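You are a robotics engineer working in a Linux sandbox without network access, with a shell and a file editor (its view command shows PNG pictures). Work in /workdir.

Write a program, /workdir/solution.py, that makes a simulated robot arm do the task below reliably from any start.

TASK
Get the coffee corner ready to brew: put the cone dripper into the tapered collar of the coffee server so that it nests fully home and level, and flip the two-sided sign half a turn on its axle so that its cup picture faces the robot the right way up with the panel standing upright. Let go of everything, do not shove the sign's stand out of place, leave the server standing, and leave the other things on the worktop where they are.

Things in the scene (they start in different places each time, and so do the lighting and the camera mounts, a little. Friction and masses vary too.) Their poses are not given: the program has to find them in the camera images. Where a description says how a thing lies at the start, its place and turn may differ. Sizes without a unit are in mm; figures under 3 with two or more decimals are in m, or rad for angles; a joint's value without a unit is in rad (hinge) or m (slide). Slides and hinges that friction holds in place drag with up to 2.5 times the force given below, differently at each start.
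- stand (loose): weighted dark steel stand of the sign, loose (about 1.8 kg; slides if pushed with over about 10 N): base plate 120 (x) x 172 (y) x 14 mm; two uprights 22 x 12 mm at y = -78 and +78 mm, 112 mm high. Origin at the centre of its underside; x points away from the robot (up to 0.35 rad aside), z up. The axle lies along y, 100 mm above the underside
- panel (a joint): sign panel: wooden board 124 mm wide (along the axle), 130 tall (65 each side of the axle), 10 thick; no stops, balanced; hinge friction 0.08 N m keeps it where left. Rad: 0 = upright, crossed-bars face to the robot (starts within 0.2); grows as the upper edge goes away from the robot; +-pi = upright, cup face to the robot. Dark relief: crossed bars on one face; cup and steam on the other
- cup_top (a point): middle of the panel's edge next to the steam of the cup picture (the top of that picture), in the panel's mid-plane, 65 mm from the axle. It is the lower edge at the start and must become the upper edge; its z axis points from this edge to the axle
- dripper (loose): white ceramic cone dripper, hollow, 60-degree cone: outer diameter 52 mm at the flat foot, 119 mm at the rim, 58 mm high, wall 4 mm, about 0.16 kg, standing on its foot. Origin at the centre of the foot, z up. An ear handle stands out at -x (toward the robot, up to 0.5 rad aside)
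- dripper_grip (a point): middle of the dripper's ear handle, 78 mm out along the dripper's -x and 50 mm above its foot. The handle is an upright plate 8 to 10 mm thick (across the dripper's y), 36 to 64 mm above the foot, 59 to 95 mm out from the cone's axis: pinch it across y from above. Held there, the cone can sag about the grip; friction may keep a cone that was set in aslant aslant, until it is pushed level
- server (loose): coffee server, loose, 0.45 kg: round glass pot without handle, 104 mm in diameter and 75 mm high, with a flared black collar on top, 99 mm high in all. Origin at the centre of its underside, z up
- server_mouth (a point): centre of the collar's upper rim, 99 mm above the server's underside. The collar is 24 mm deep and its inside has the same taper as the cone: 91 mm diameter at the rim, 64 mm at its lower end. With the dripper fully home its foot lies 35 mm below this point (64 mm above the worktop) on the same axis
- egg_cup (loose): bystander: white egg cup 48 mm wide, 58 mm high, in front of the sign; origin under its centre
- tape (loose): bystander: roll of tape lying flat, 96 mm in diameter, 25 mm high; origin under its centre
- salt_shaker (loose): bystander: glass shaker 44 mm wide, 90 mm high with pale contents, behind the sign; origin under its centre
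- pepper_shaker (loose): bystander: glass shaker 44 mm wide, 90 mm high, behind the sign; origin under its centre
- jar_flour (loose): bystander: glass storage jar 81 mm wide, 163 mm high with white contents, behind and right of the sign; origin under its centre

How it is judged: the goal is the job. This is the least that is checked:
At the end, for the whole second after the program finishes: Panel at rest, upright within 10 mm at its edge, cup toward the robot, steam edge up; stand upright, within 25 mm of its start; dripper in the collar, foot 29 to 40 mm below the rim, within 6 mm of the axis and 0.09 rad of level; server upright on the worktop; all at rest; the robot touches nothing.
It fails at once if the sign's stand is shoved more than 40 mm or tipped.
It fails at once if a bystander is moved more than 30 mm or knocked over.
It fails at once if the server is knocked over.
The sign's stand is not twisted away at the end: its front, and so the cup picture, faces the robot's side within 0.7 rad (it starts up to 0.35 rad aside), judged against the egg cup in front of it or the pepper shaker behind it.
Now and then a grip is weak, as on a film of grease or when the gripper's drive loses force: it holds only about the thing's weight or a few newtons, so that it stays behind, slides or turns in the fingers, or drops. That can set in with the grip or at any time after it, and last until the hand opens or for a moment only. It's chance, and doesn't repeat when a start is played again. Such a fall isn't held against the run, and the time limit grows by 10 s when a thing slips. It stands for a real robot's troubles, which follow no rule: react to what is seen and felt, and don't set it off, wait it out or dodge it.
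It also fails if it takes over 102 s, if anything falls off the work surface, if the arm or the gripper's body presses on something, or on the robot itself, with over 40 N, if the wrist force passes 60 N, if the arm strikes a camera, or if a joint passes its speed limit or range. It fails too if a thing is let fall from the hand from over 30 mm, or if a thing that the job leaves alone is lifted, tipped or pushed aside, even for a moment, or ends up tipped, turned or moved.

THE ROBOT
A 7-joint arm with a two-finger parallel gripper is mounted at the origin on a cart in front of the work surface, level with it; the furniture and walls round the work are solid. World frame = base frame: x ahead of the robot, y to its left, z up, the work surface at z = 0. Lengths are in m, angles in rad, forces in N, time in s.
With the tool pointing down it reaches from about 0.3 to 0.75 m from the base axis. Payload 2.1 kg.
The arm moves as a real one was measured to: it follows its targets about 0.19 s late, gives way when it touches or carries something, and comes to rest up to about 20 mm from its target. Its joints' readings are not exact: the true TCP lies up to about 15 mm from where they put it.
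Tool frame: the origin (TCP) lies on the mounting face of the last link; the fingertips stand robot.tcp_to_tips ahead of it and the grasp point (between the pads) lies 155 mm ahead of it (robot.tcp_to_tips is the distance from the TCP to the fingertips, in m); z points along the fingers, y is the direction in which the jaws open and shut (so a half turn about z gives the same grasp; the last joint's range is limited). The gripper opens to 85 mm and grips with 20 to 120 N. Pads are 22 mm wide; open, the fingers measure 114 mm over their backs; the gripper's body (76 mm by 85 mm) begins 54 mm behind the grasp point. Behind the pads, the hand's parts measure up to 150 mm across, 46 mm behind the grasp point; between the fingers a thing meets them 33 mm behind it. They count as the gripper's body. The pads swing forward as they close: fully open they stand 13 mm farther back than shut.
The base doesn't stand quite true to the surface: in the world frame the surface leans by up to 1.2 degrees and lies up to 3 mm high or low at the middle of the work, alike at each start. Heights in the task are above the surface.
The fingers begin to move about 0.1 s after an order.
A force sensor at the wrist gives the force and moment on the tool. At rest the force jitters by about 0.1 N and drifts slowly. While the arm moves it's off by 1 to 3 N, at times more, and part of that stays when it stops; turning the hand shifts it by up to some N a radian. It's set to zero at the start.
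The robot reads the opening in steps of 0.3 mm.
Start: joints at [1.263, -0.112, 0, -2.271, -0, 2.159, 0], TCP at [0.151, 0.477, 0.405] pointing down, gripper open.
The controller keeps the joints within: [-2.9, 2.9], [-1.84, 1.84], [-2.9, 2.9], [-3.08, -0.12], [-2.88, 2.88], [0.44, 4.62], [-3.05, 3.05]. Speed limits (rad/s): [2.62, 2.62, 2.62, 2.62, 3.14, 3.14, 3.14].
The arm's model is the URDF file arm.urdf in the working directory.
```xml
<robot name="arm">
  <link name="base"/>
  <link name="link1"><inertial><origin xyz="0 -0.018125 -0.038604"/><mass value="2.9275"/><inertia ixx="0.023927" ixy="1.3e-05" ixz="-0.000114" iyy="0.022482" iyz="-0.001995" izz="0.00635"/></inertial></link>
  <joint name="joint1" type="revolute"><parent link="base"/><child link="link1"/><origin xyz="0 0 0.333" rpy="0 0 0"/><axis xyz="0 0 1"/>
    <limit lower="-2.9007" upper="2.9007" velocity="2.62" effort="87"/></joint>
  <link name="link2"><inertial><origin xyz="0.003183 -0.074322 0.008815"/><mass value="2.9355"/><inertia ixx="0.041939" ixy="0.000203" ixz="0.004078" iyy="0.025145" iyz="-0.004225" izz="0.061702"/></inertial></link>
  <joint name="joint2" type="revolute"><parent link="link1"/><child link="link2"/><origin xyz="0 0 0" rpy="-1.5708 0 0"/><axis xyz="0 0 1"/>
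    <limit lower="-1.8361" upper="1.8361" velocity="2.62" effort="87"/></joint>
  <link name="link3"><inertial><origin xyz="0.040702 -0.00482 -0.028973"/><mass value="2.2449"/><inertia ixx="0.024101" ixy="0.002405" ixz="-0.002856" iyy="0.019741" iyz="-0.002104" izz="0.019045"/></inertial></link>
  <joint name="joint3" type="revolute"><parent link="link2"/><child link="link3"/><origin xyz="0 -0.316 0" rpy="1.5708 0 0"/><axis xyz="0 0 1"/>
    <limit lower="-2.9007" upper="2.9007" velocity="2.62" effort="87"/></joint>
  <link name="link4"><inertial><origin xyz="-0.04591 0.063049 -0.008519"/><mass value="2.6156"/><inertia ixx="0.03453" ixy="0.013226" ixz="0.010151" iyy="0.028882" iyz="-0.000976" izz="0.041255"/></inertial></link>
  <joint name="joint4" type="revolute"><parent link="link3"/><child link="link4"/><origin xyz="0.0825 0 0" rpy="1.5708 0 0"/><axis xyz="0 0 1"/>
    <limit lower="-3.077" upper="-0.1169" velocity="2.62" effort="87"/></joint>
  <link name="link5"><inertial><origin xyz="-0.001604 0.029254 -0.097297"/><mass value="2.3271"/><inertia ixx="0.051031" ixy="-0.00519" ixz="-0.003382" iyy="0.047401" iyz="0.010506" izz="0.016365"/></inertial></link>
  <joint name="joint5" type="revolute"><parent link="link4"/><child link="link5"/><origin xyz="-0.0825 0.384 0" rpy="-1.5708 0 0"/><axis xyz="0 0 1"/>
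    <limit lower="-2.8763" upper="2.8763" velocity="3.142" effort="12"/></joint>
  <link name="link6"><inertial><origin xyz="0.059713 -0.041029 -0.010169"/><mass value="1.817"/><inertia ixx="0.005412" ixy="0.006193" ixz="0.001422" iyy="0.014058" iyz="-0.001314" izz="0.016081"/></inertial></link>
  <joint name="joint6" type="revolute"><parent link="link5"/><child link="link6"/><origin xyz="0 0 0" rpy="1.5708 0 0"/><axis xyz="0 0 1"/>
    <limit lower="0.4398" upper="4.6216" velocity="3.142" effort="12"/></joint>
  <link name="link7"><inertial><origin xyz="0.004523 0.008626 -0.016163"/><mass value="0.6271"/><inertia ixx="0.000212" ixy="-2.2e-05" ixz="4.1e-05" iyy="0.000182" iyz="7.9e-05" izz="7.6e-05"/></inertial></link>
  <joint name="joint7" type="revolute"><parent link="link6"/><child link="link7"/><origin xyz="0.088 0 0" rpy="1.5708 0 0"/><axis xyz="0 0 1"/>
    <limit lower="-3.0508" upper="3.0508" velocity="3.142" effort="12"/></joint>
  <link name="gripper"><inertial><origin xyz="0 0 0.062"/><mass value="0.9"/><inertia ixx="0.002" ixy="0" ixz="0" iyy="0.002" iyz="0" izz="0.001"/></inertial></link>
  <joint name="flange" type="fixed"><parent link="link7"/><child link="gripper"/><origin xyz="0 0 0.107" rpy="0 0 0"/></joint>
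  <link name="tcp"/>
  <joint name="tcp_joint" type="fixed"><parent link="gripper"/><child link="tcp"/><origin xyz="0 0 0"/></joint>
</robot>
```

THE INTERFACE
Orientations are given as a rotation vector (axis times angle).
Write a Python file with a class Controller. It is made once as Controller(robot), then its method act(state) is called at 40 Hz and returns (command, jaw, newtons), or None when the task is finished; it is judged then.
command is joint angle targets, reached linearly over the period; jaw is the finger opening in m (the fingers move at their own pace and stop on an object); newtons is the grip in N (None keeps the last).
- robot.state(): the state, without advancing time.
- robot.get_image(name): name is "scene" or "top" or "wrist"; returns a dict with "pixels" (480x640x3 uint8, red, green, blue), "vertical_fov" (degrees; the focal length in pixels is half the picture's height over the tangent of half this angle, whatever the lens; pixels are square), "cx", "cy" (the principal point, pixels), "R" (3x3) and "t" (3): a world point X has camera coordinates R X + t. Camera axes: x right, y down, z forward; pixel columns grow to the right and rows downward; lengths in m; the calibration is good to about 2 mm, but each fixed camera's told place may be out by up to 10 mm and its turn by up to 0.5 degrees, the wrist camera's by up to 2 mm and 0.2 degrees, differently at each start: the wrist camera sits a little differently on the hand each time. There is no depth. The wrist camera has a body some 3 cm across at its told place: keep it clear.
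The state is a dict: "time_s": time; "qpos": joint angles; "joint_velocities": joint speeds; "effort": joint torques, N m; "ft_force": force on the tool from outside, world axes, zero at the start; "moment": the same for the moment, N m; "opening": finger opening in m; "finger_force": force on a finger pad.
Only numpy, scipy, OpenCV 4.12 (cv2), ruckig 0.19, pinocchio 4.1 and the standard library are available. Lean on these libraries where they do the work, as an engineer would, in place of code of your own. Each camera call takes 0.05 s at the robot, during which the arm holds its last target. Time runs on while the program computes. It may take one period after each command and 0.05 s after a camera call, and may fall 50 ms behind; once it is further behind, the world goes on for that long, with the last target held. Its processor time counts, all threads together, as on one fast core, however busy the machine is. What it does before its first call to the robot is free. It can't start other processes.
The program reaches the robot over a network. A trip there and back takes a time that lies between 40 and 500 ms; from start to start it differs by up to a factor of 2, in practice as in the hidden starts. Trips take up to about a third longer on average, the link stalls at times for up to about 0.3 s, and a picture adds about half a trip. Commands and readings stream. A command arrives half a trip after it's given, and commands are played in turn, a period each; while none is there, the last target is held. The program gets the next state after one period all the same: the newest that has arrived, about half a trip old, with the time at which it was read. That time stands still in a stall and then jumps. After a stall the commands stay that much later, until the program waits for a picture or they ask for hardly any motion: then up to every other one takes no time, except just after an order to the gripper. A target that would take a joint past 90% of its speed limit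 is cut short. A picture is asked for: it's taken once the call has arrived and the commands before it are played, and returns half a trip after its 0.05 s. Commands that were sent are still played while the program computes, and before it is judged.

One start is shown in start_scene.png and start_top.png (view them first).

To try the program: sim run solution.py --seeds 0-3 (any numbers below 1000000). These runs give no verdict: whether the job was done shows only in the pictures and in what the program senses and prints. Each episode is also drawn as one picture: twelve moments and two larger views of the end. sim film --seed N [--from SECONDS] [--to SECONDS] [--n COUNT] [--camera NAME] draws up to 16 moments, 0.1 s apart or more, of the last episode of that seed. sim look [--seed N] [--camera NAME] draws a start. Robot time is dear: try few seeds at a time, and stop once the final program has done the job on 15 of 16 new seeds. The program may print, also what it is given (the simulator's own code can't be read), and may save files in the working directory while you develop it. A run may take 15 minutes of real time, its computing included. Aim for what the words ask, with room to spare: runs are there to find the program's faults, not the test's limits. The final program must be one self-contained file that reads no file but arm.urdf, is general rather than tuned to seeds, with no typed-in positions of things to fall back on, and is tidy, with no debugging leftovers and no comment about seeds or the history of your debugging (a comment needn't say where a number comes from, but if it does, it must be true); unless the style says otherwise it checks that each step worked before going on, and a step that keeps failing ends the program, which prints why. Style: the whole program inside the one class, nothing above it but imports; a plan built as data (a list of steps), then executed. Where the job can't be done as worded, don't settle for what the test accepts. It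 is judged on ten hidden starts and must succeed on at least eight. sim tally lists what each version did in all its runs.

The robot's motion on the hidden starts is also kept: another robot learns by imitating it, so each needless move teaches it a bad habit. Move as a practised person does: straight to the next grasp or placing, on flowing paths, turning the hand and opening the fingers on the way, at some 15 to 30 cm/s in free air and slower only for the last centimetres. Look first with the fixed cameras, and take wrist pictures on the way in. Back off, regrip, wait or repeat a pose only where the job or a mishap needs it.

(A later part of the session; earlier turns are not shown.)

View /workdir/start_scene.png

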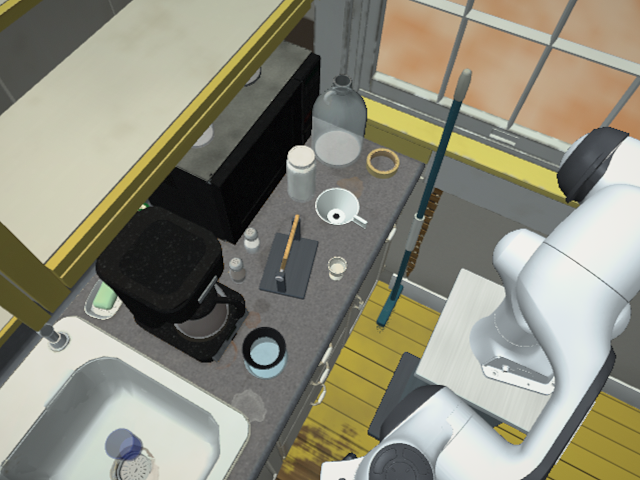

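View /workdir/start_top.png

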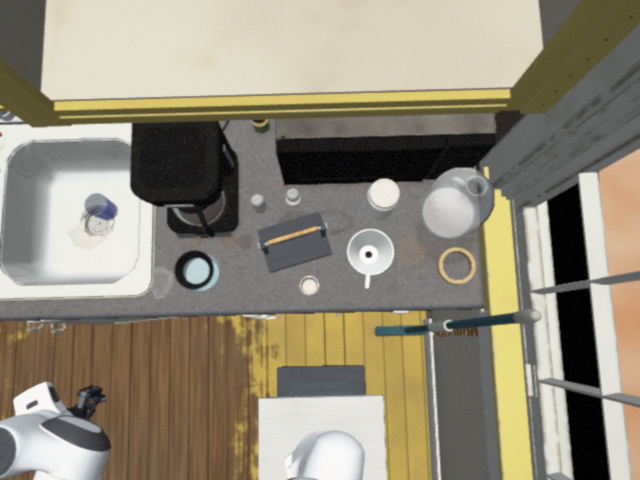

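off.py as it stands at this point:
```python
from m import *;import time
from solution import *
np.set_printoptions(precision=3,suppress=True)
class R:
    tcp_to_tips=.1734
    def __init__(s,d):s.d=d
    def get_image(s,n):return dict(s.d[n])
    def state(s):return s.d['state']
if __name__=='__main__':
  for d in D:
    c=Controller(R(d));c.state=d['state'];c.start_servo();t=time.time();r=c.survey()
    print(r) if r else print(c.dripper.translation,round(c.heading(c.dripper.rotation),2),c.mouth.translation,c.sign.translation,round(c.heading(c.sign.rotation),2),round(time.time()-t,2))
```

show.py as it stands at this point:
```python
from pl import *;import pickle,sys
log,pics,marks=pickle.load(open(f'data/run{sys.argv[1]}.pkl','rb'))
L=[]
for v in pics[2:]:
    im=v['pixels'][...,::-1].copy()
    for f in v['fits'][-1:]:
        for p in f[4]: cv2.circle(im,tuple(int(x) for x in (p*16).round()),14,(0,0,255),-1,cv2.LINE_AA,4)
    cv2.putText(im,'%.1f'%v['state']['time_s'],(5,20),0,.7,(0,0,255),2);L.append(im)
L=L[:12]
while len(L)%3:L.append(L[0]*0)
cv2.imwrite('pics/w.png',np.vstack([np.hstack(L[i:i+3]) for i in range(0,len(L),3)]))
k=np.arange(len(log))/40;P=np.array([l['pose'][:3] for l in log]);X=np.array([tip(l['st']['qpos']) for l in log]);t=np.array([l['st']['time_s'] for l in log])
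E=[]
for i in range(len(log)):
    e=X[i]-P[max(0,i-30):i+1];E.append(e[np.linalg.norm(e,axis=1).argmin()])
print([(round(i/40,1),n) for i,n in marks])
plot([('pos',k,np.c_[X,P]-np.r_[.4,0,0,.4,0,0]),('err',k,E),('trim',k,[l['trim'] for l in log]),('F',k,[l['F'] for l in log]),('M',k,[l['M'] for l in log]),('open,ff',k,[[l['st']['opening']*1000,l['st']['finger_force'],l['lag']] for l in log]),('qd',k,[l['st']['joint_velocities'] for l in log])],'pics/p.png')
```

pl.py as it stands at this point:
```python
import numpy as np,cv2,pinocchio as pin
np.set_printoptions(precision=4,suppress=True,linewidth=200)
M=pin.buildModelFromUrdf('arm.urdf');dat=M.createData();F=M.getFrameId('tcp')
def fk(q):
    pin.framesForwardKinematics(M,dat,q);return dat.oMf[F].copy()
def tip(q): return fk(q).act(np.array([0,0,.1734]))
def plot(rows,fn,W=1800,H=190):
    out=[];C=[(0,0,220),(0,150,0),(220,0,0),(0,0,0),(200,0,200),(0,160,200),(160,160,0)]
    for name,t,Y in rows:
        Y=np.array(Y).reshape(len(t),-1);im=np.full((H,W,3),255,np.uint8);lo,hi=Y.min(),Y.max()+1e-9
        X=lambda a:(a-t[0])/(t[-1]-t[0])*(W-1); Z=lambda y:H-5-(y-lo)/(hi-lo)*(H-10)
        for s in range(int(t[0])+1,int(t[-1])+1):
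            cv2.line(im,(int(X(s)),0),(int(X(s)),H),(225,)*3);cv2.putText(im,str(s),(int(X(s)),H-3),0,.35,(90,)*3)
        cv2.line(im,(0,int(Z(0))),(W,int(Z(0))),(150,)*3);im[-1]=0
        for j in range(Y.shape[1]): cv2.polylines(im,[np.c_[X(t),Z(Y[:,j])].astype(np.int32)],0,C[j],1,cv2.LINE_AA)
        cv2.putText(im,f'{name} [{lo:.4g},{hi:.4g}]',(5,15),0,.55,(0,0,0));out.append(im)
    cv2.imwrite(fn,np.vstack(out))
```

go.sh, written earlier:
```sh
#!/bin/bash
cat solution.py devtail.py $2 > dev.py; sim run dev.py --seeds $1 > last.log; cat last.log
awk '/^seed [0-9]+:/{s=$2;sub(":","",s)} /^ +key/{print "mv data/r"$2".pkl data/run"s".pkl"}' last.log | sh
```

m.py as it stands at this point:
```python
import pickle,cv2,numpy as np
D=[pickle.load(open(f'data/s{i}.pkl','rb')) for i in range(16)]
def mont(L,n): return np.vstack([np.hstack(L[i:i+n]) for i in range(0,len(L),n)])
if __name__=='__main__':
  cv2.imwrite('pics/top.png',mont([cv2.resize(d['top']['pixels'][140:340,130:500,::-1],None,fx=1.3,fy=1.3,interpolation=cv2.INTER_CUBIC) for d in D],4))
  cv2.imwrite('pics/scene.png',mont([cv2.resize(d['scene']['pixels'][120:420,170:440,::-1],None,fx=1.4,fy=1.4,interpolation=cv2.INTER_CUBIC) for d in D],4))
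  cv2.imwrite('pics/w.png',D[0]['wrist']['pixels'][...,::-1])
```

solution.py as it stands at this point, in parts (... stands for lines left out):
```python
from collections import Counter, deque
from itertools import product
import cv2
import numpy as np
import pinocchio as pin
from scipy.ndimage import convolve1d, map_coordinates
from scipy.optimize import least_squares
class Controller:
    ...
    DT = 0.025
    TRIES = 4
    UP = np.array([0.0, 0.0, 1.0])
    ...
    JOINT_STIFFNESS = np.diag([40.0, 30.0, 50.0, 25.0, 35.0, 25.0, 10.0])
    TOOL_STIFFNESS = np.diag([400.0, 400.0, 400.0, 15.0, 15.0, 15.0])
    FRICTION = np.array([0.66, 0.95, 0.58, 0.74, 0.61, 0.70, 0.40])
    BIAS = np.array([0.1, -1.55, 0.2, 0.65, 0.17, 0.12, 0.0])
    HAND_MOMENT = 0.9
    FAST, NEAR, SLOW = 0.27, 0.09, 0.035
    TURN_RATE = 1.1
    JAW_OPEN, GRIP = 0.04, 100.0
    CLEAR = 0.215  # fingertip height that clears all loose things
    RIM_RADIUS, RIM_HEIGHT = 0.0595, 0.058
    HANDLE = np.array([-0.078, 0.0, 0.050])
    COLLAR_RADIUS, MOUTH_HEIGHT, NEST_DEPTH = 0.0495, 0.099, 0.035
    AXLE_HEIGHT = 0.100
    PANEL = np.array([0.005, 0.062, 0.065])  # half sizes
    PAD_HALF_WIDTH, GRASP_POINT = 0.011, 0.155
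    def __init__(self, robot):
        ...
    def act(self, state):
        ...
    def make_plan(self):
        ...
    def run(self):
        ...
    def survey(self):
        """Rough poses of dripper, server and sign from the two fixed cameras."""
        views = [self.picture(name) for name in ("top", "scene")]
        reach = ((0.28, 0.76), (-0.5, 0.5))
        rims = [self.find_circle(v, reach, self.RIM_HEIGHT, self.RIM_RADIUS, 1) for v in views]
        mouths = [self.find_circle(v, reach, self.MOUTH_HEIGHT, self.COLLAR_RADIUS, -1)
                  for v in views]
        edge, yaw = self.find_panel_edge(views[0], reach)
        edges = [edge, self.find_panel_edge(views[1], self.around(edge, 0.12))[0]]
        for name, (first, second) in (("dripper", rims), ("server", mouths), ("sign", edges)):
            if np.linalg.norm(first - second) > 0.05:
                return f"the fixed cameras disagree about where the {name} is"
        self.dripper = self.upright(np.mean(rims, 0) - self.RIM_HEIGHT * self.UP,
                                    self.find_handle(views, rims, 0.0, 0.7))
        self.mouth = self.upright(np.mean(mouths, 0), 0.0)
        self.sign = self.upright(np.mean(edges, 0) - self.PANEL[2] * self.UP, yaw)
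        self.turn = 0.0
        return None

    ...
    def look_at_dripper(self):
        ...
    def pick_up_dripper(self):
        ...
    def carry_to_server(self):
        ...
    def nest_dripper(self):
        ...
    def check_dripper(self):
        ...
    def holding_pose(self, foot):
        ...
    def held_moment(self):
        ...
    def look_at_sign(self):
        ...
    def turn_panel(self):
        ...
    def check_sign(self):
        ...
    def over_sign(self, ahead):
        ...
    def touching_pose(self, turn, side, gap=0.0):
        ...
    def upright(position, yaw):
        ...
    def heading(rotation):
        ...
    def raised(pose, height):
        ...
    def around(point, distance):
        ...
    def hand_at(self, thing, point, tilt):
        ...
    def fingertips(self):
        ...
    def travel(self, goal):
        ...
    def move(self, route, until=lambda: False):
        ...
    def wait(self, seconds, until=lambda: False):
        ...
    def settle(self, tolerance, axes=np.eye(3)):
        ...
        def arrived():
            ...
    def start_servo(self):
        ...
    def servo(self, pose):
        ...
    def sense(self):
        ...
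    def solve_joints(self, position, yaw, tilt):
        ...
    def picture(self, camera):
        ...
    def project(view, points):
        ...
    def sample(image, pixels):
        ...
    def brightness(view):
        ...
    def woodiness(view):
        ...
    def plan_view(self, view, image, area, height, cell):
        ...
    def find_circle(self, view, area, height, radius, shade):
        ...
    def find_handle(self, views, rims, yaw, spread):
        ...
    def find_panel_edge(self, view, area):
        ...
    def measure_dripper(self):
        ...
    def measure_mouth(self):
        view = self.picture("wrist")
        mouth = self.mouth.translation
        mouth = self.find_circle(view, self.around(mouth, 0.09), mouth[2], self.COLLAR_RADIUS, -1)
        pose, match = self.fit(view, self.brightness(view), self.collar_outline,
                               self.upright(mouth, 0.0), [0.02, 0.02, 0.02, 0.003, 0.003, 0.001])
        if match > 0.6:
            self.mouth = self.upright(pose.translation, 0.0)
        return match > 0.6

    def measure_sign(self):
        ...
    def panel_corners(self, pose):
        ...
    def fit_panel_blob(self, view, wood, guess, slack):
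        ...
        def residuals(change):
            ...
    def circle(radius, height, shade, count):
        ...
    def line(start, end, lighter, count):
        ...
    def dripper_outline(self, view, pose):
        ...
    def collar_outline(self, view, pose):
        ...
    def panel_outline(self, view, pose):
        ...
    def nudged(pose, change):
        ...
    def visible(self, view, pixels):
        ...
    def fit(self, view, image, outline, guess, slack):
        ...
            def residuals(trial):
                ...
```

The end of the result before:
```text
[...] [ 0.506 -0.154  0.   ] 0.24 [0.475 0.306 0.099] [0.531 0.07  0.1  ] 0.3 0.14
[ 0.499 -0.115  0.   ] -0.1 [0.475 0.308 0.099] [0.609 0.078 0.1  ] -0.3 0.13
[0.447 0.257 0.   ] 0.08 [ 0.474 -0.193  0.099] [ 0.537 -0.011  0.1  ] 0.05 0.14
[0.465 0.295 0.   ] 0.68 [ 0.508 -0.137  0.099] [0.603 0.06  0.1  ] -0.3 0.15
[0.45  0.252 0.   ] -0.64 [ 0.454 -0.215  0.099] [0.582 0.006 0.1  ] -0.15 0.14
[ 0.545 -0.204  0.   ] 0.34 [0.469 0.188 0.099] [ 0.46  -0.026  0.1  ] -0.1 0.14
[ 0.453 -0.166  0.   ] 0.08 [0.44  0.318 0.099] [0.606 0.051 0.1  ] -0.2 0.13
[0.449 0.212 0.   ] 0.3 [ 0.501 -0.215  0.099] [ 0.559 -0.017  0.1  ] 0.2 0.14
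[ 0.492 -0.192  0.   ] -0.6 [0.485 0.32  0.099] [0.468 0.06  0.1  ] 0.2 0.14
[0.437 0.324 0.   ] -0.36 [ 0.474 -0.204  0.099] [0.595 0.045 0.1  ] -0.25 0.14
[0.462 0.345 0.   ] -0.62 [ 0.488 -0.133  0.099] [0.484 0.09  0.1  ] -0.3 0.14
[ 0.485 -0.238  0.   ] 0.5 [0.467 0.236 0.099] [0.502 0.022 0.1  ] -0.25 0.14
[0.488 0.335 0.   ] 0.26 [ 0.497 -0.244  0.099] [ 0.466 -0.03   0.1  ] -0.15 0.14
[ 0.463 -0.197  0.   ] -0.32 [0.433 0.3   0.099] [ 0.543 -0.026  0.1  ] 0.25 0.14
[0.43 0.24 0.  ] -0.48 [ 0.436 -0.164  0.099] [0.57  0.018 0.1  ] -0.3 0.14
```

```bash
cd /workdir; sed -i 's/self.find_handle(views, rims, 0.0, 0.7)/self.find_handle(views, rims, 0.0, np.pi)/' solution.py; python3 off.py | cut -c1-30 | paste - - - -; mkdir -p looks; time (for s in $(seq 100 169); do p=$(sim look --seed $s --camera top | awk '{print $2}'); mv $p looks/t$s.png; done); cat > st.py <<'E'
from off import *;import glob
from scipy.spatial.transform import Rotation as Ro
v=dict(D[0]['top']);v['R']=Ro.from_matrix([d['top']['R'] for d in D]).mean().as_matrix();v['t']=np.mean([d['top']['t'] for d in D],0);v['focal']=240/np.tan(np.radians(v['vertical_fov'])/2)
c=Controller(None);A=((0.28, 0.76), (-0.5, 0.5));O=[];L=[]
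for f in sorted(glob.glob('looks/t*')):
    im=cv2.imread(f);v['pixels']=im[...,::-1].copy()
    r=c.find_circle(v,A,.058,.0595,1);m=c.find_circle(v,A,.099,.0495,-1);e,y=c.find_panel_edge(v,A);h=c.find_handle([v],[r],0,1.6)
    O.append([int(f[7:10]),*r[:2],h,*m[:2],*e[:2],y,np.linalg.norm((r-e)[:2]),np.linalg.norm((m-e)[:2])]);im=im[165:325,150:490].copy();cv2.putText(im,f[7:10],(2,14),0,.5,(0,0,255));L.append(im)
O=np.array(O);print(O.min(0),O.max(0),O[O.argmin(0),0],O[O.argmax(0),0],np.sort(O[:,3]),sep='\n');cv2.imwrite('pics/top.png',mont(L+[L[0]*0]*2,6))
E
python3 st.py
```

View /workdir/pics/top.png

```text
[0.472 0.213 0.   ] -0.2 [ 0.4	[ 0.506 -0.154  0.   ] 0.24 [0	[ 0.499 -0.115  0.   ] -0.1 [0	[0.447 0.257 0.   ] 0.1 [ 0.47
[0.465 0.295 0.   ] 0.68 [ 0.5	[0.45  0.252 0.   ] -0.64 [ 0.	[ 0.545 -0.204  0.   ] 0.34 [0	[ 0.453 -0.166  0.   ] 0.08 [0
[0.449 0.212 0.   ] -0.84 [ 0.	[ 0.492 -0.192  0.   ] -0.58 [	[0.437 0.324 0.   ] -0.34 [ 0.	[0.462 0.345 0.   ] 0.76 [ 0.4
[ 0.485 -0.238  0.   ] 0.5 [0.	[0.488 0.335 0.   ] 0.26 [ 0.4	[ 0.463 -0.197  0.   ] -0.32 [	[0.43 0.24 0.  ] -0.48 [ 0.436
[100.      0.426  -0.33   -0.72    0.412  -0.324   0.427  -0.068  -0.35
   0.138   0.176]
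[169.      0.558   0.374   0.86    0.562   0.37    0.616   0.139   0.35
   0.401   0.39 ]
[100. 112. 125. 156. 149. 116. 164. 162. 100. 165. 147.]
[169. 101. 121. 102. 110. 141. 151. 109. 126. 166. 116.]
[-0.72 -0.56 -0.52 -0.48 -0.46 -0.46 -0.38 -0.36 -0.32 -0.3  -0.28 -0.22
 -0.2  -0.2  -0.2  -0.18 -0.18 -0.16 -0.14 -0.14 -0.1  -0.1  -0.08 -0.08
 -0.08 -0.08 -0.06 -0.04 -0.04 -0.02 -0.02 -0.02  0.    0.    0.    0.02
  0.04  0.06  0.06  0.08  0.1   0.1   0.12  0.12  0.14  0.14  0.14  0.16
  0.18  0.18  0.2   0.2   0.22  0.22  0.24  0.28  0.28  0.32  0.4   0.42
  0.54  0.56  0.6   0.62  0.72  0.74  0.74  0.78  0.82  0.86]

real	3m45.026s
user	0m1.930s
sys	0m0.592s
```

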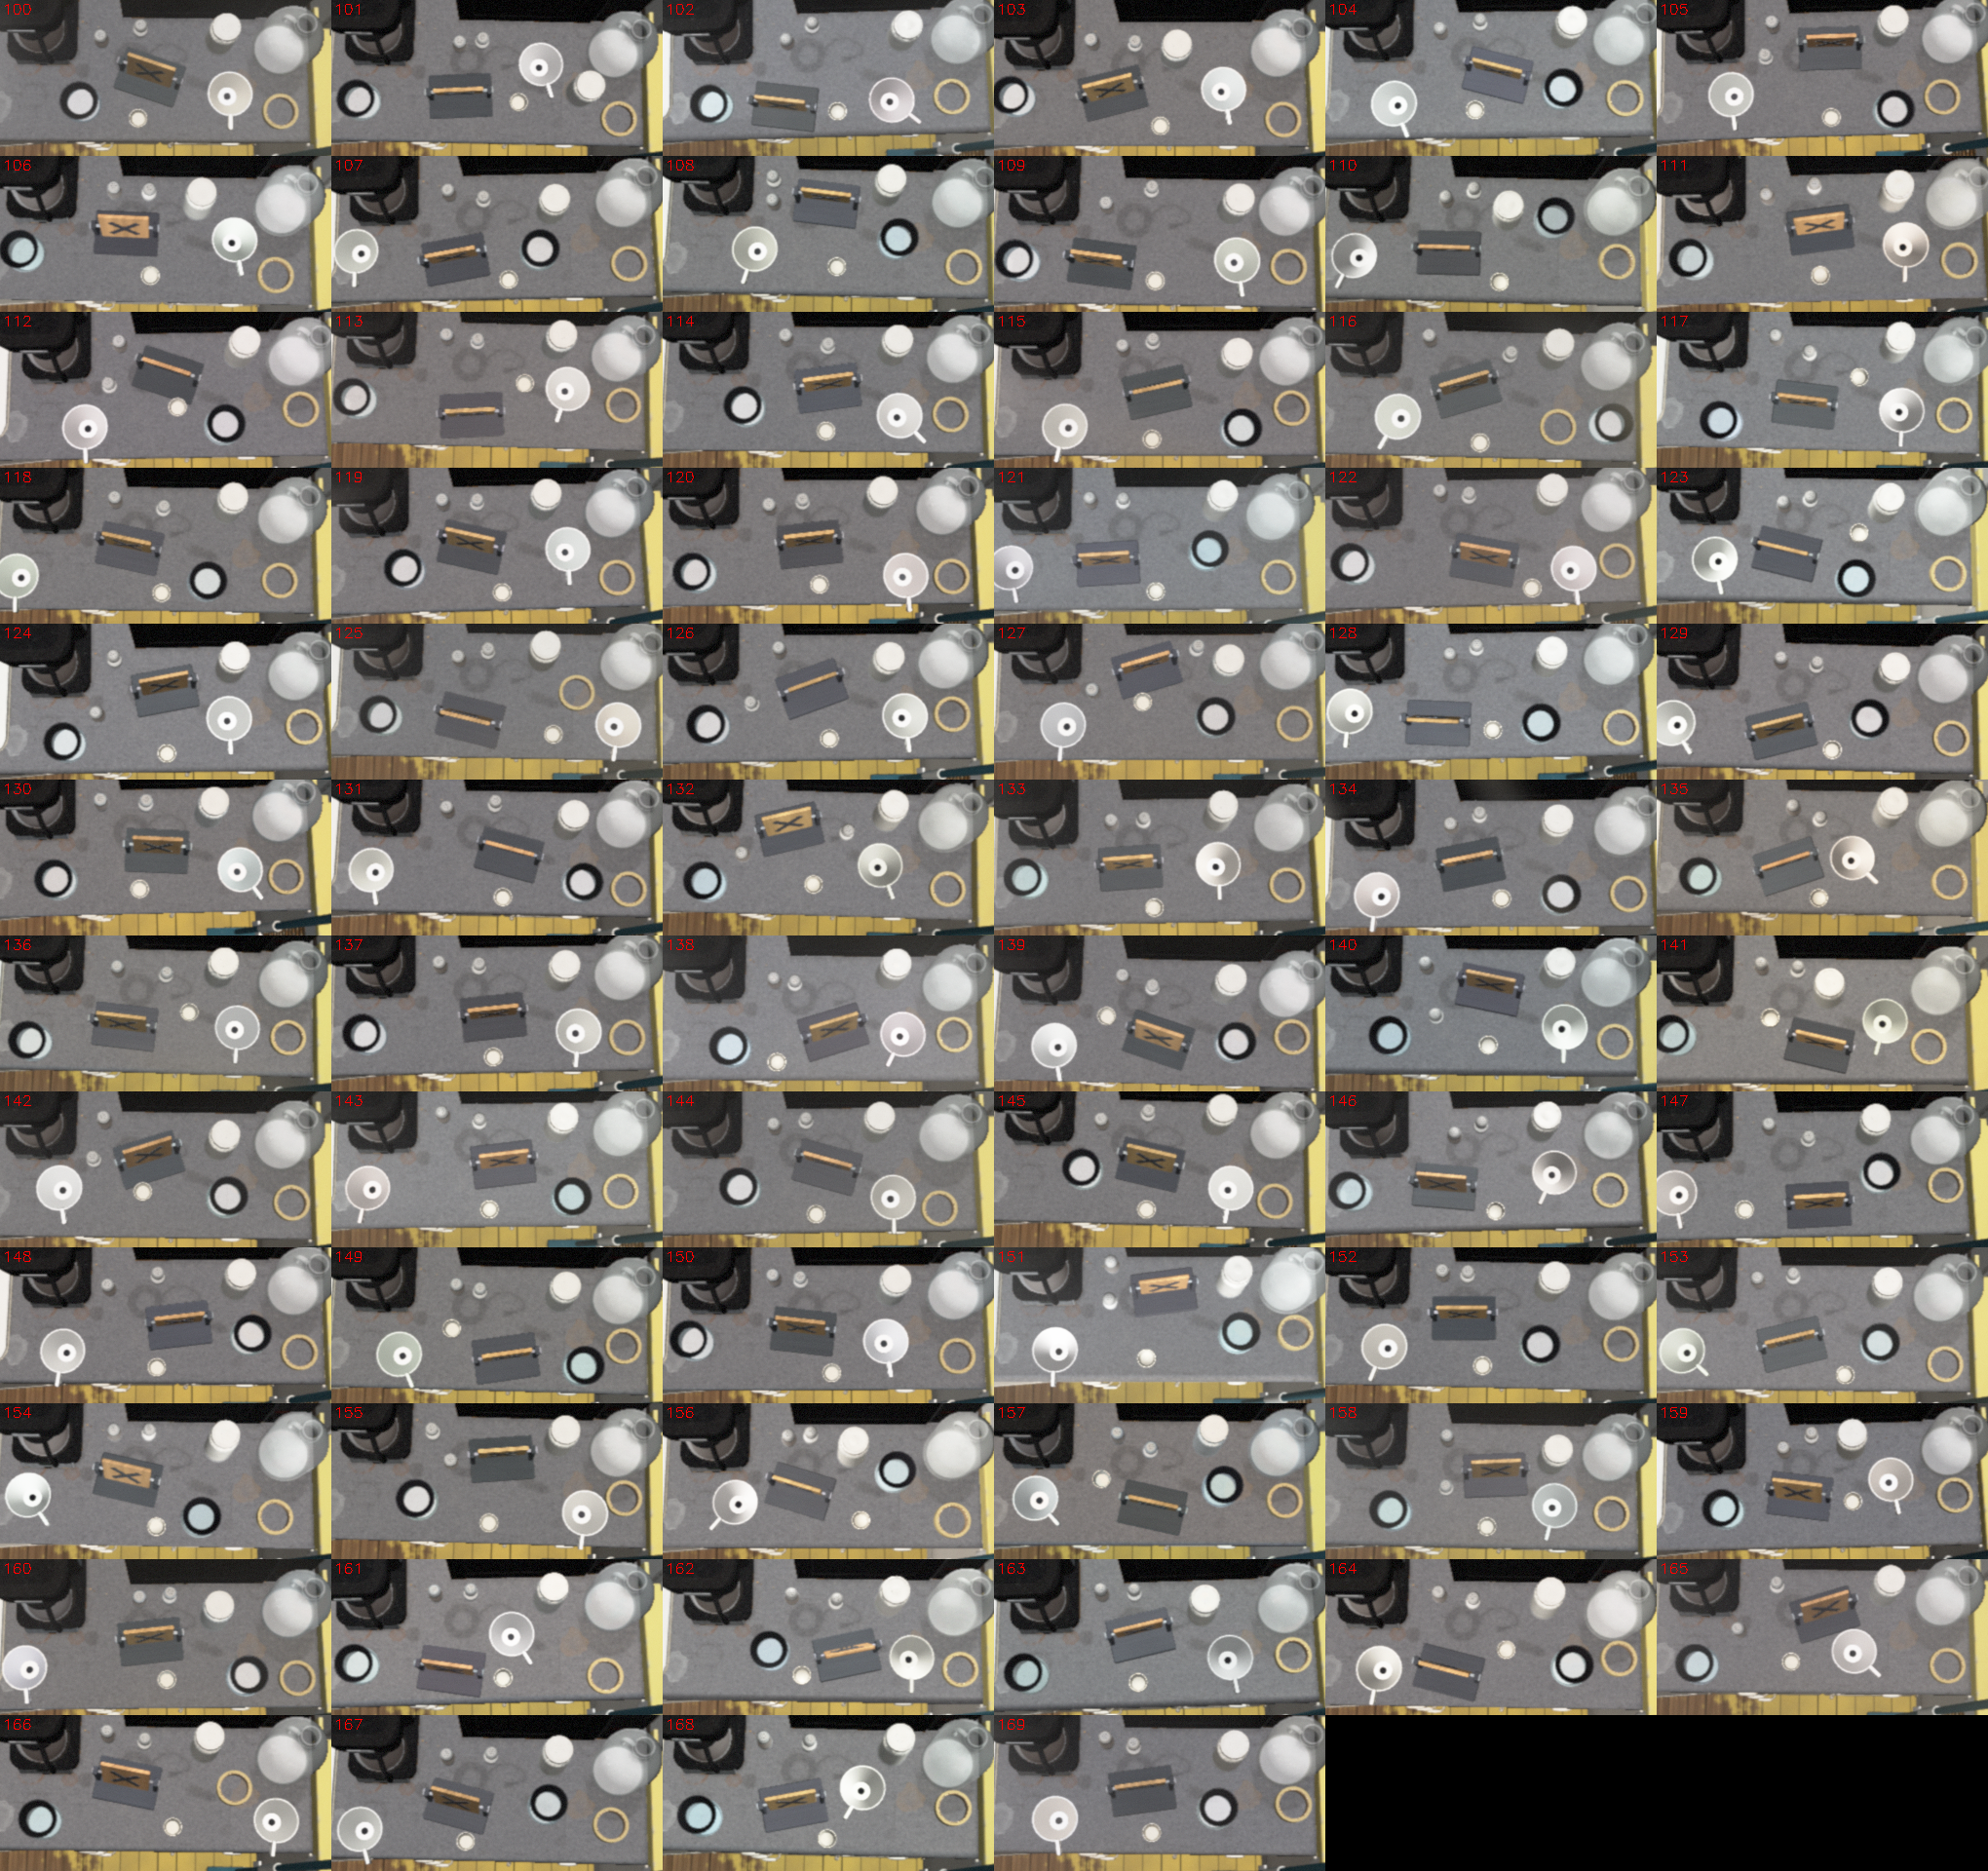

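```bash
cd /workdir; python3 - <<'E'
s=open('solution.py').read()
s=s.replace("        self.mouth = self.upright(np.mean(mouths, 0), 0.0)\n","        # The mouth's yaw is the hand's when nesting: turned inward, away from the side wall.\n        mouth = np.mean(mouths, 0)\n        self.mouth = self.upright(mouth, 0.6 * np.arctan2(mouth[1], mouth[0]))\n")
s=s.replace("self.mouth = self.upright(pose.translation, 0.0)","self.mouth.translation = pose.translation")
open('solution.py','w').write(s)
E
./go.sh 0; python3 show.py 0
```

View /workdir/pics/w.png

View /workdir/pics/p.png

```text
seed 0: ran (16.1 s, 0.14 s of it while the program computed)
  peaks (forces smoothed over 0.04 s; joint_speed as a share of its limit): {'wrist_N': 3.22, 'joint_speed': 0.27}
  printed:
    key 545931
    survey [0.472 0.213 0.   ] -0.2 [ 0.462 -0.225  0.099] [0.5725 0.022  0.1   ] -0.35 0.875 1.05
        wrist dripper_outline [ 0.4882  0.2093 -0.0018] [-0.0098 -0.0421 -0.18  ] 0.89
    3.4 look_at_dripper 
    6.8 pick_up_dripper 
        wrist collar_outline [ 0.476 -0.235  0.099] [ 0. -0.  0.] 0.0
    9.4 carry_to_server 
    carry_to_server: the server's collar is not in sight; going back to look_at_dripper
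        wrist dripper_outline [ 0.5639  0.1923 -0.0018] [ 0.      0.     -0.6204] 0.0
    11.6 look_at_dripper 
    look_at_dripper: the dripper is not where it was expected; going back to look_at_dripper
        wrist dripper_outline [ 0.5799  0.2963 -0.0018] [ 0.      0.     -0.7404] 0.0
    12.6 look_at_dripper 
    look_at_dripper: the dripper is not where it was expected; going back to look_at_dripper
        wrist dripper_outline [ 0.5799  0.2943 -0.0018] [ 0.      0.     -0.7604] 0.0
    13.6 look_at_dripper 
    look_at_dripper: the dripper is not where it was expected; going back to look_at_dripper
        wrist dripper_outline [ 0.5799  0.2943 -0.0018] [ 0.      0.     -0.7604] 0.0
    14.6 look_at_dripper 
    Stopped: look_at_dripper keeps failing: the dripper is not where it was expected
seed 0 drawn, picture: /workdir/pics/film_18_0.png
1 run
[(0.0, 'look_at_dripper'), (1.9, 'pick_up_dripper'), (5.2, 'carry_to_server'), (7.4, 'look_at_dripper'), (8.9, 'look_at_dripper'), (9.4, 'look_at_dripper'), (9.8, 'look_at_dripper')]
```

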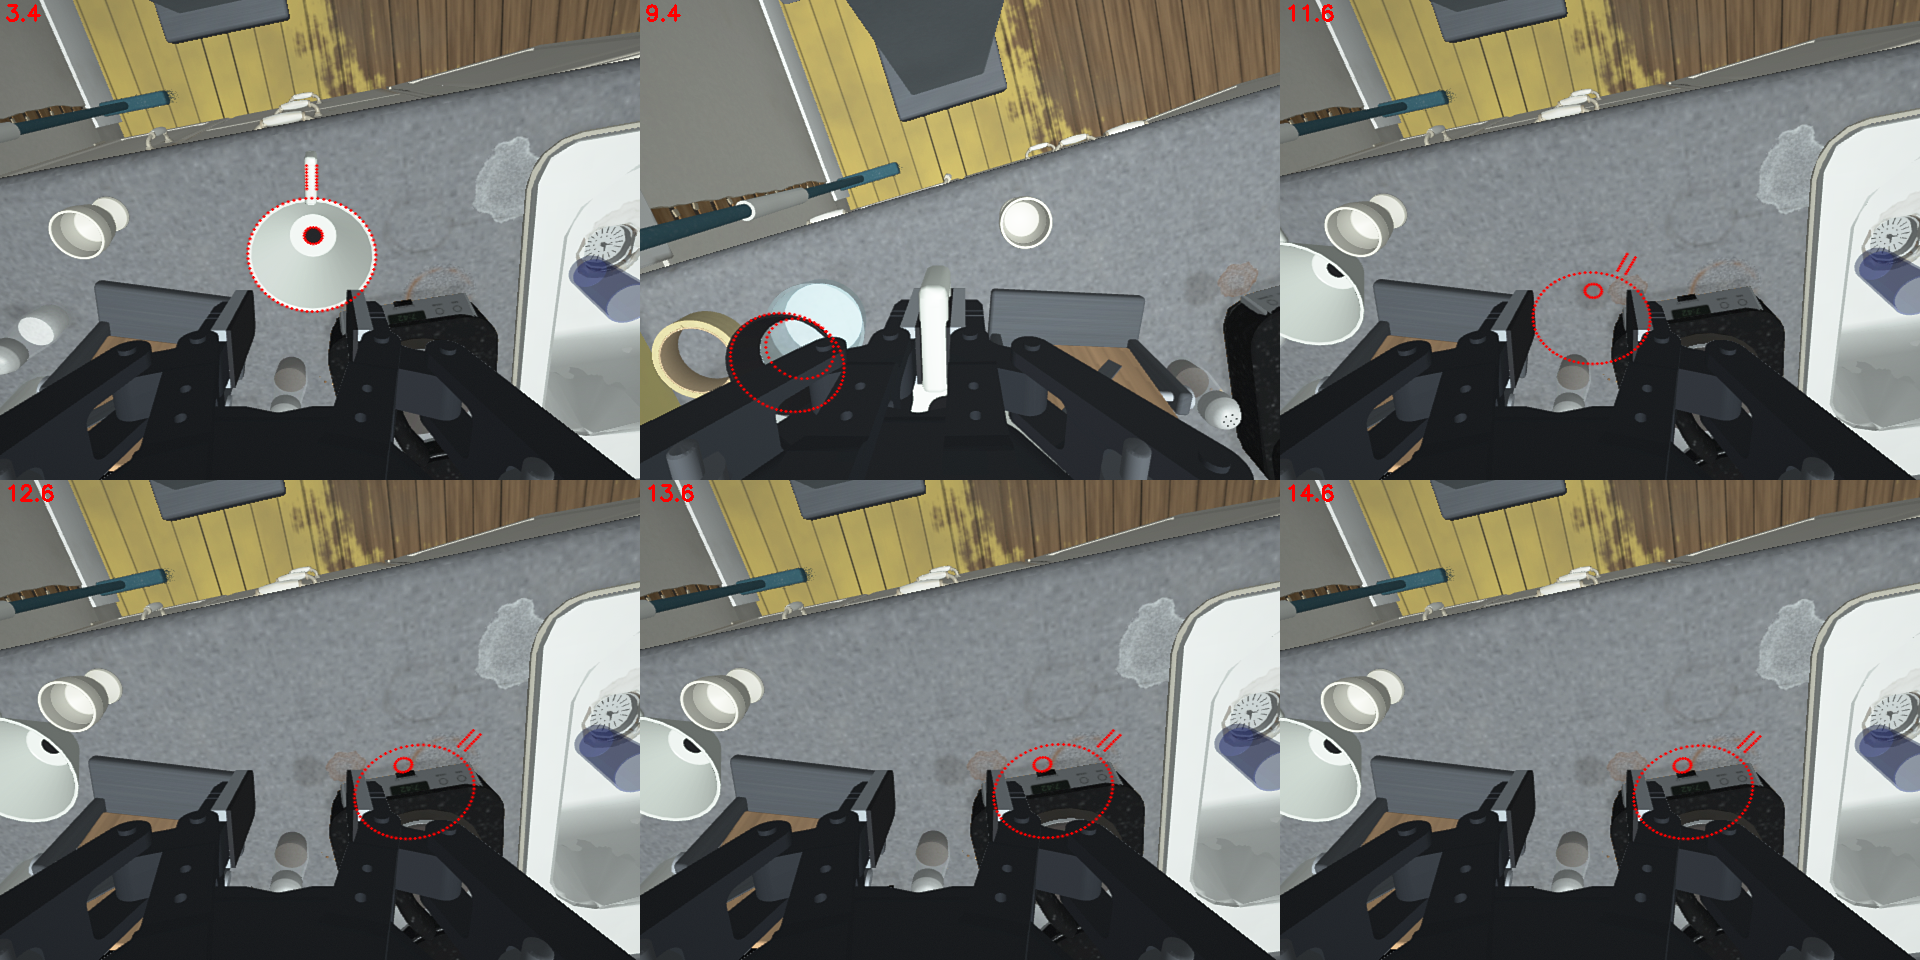

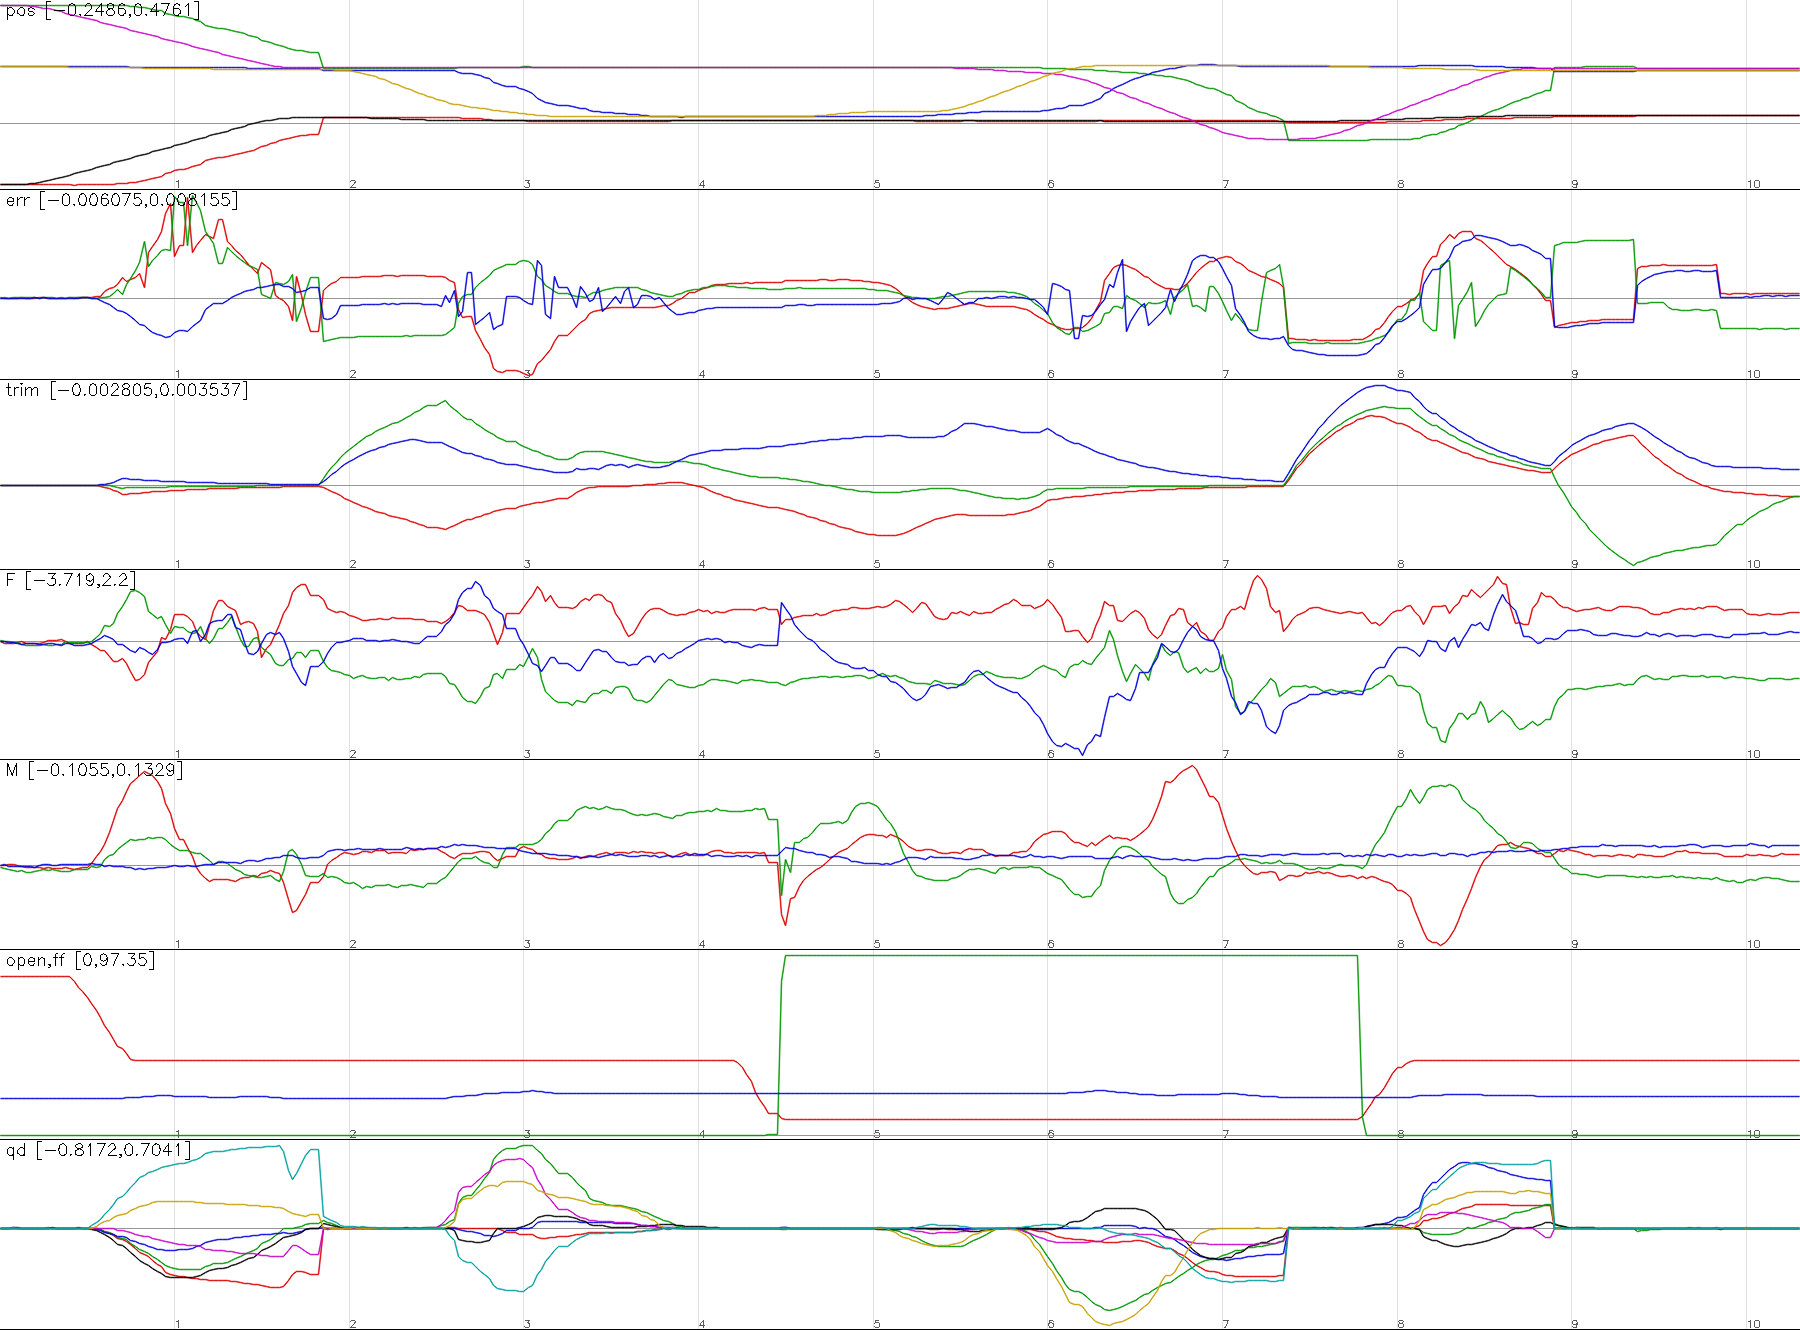

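```bash
cd /workdir; cat > a6.py <<'E'
from pl import *;import pickle
log,pics=pickle.load(open('data/e1.pkl','rb'));S=[l[0] for l in log]
for S in (S,[l['st'] for l in pickle.load(open('data/run0.pkl','rb'))[0]]):
  A=[];b=[]
  for s in S:
    if abs(s['joint_velocities']).max()<.05:
        R=fk(s['qpos']).rotation;g=R.T@[0,0,-1];A.append(np.c_[-pin.skew(g),R.T]);b.append(R.T@s['moment'])
  A=np.vstack(A);b=np.hstack(b);x=np.linalg.lstsq(A,b,rcond=None)[0];print(x,(A@x-b).reshape(-1,3).std(0))
E
python3 a6.py
```

```text
[-0.0247  0.0547  1.305  -0.0455 -0.0377 -0.0167] [0.0112 0.0081 0.0059]
[-0.0079  0.0291  1.1522 -0.0217 -0.0245 -0.0143] [0.0255 0.0348 0.009 ]
```

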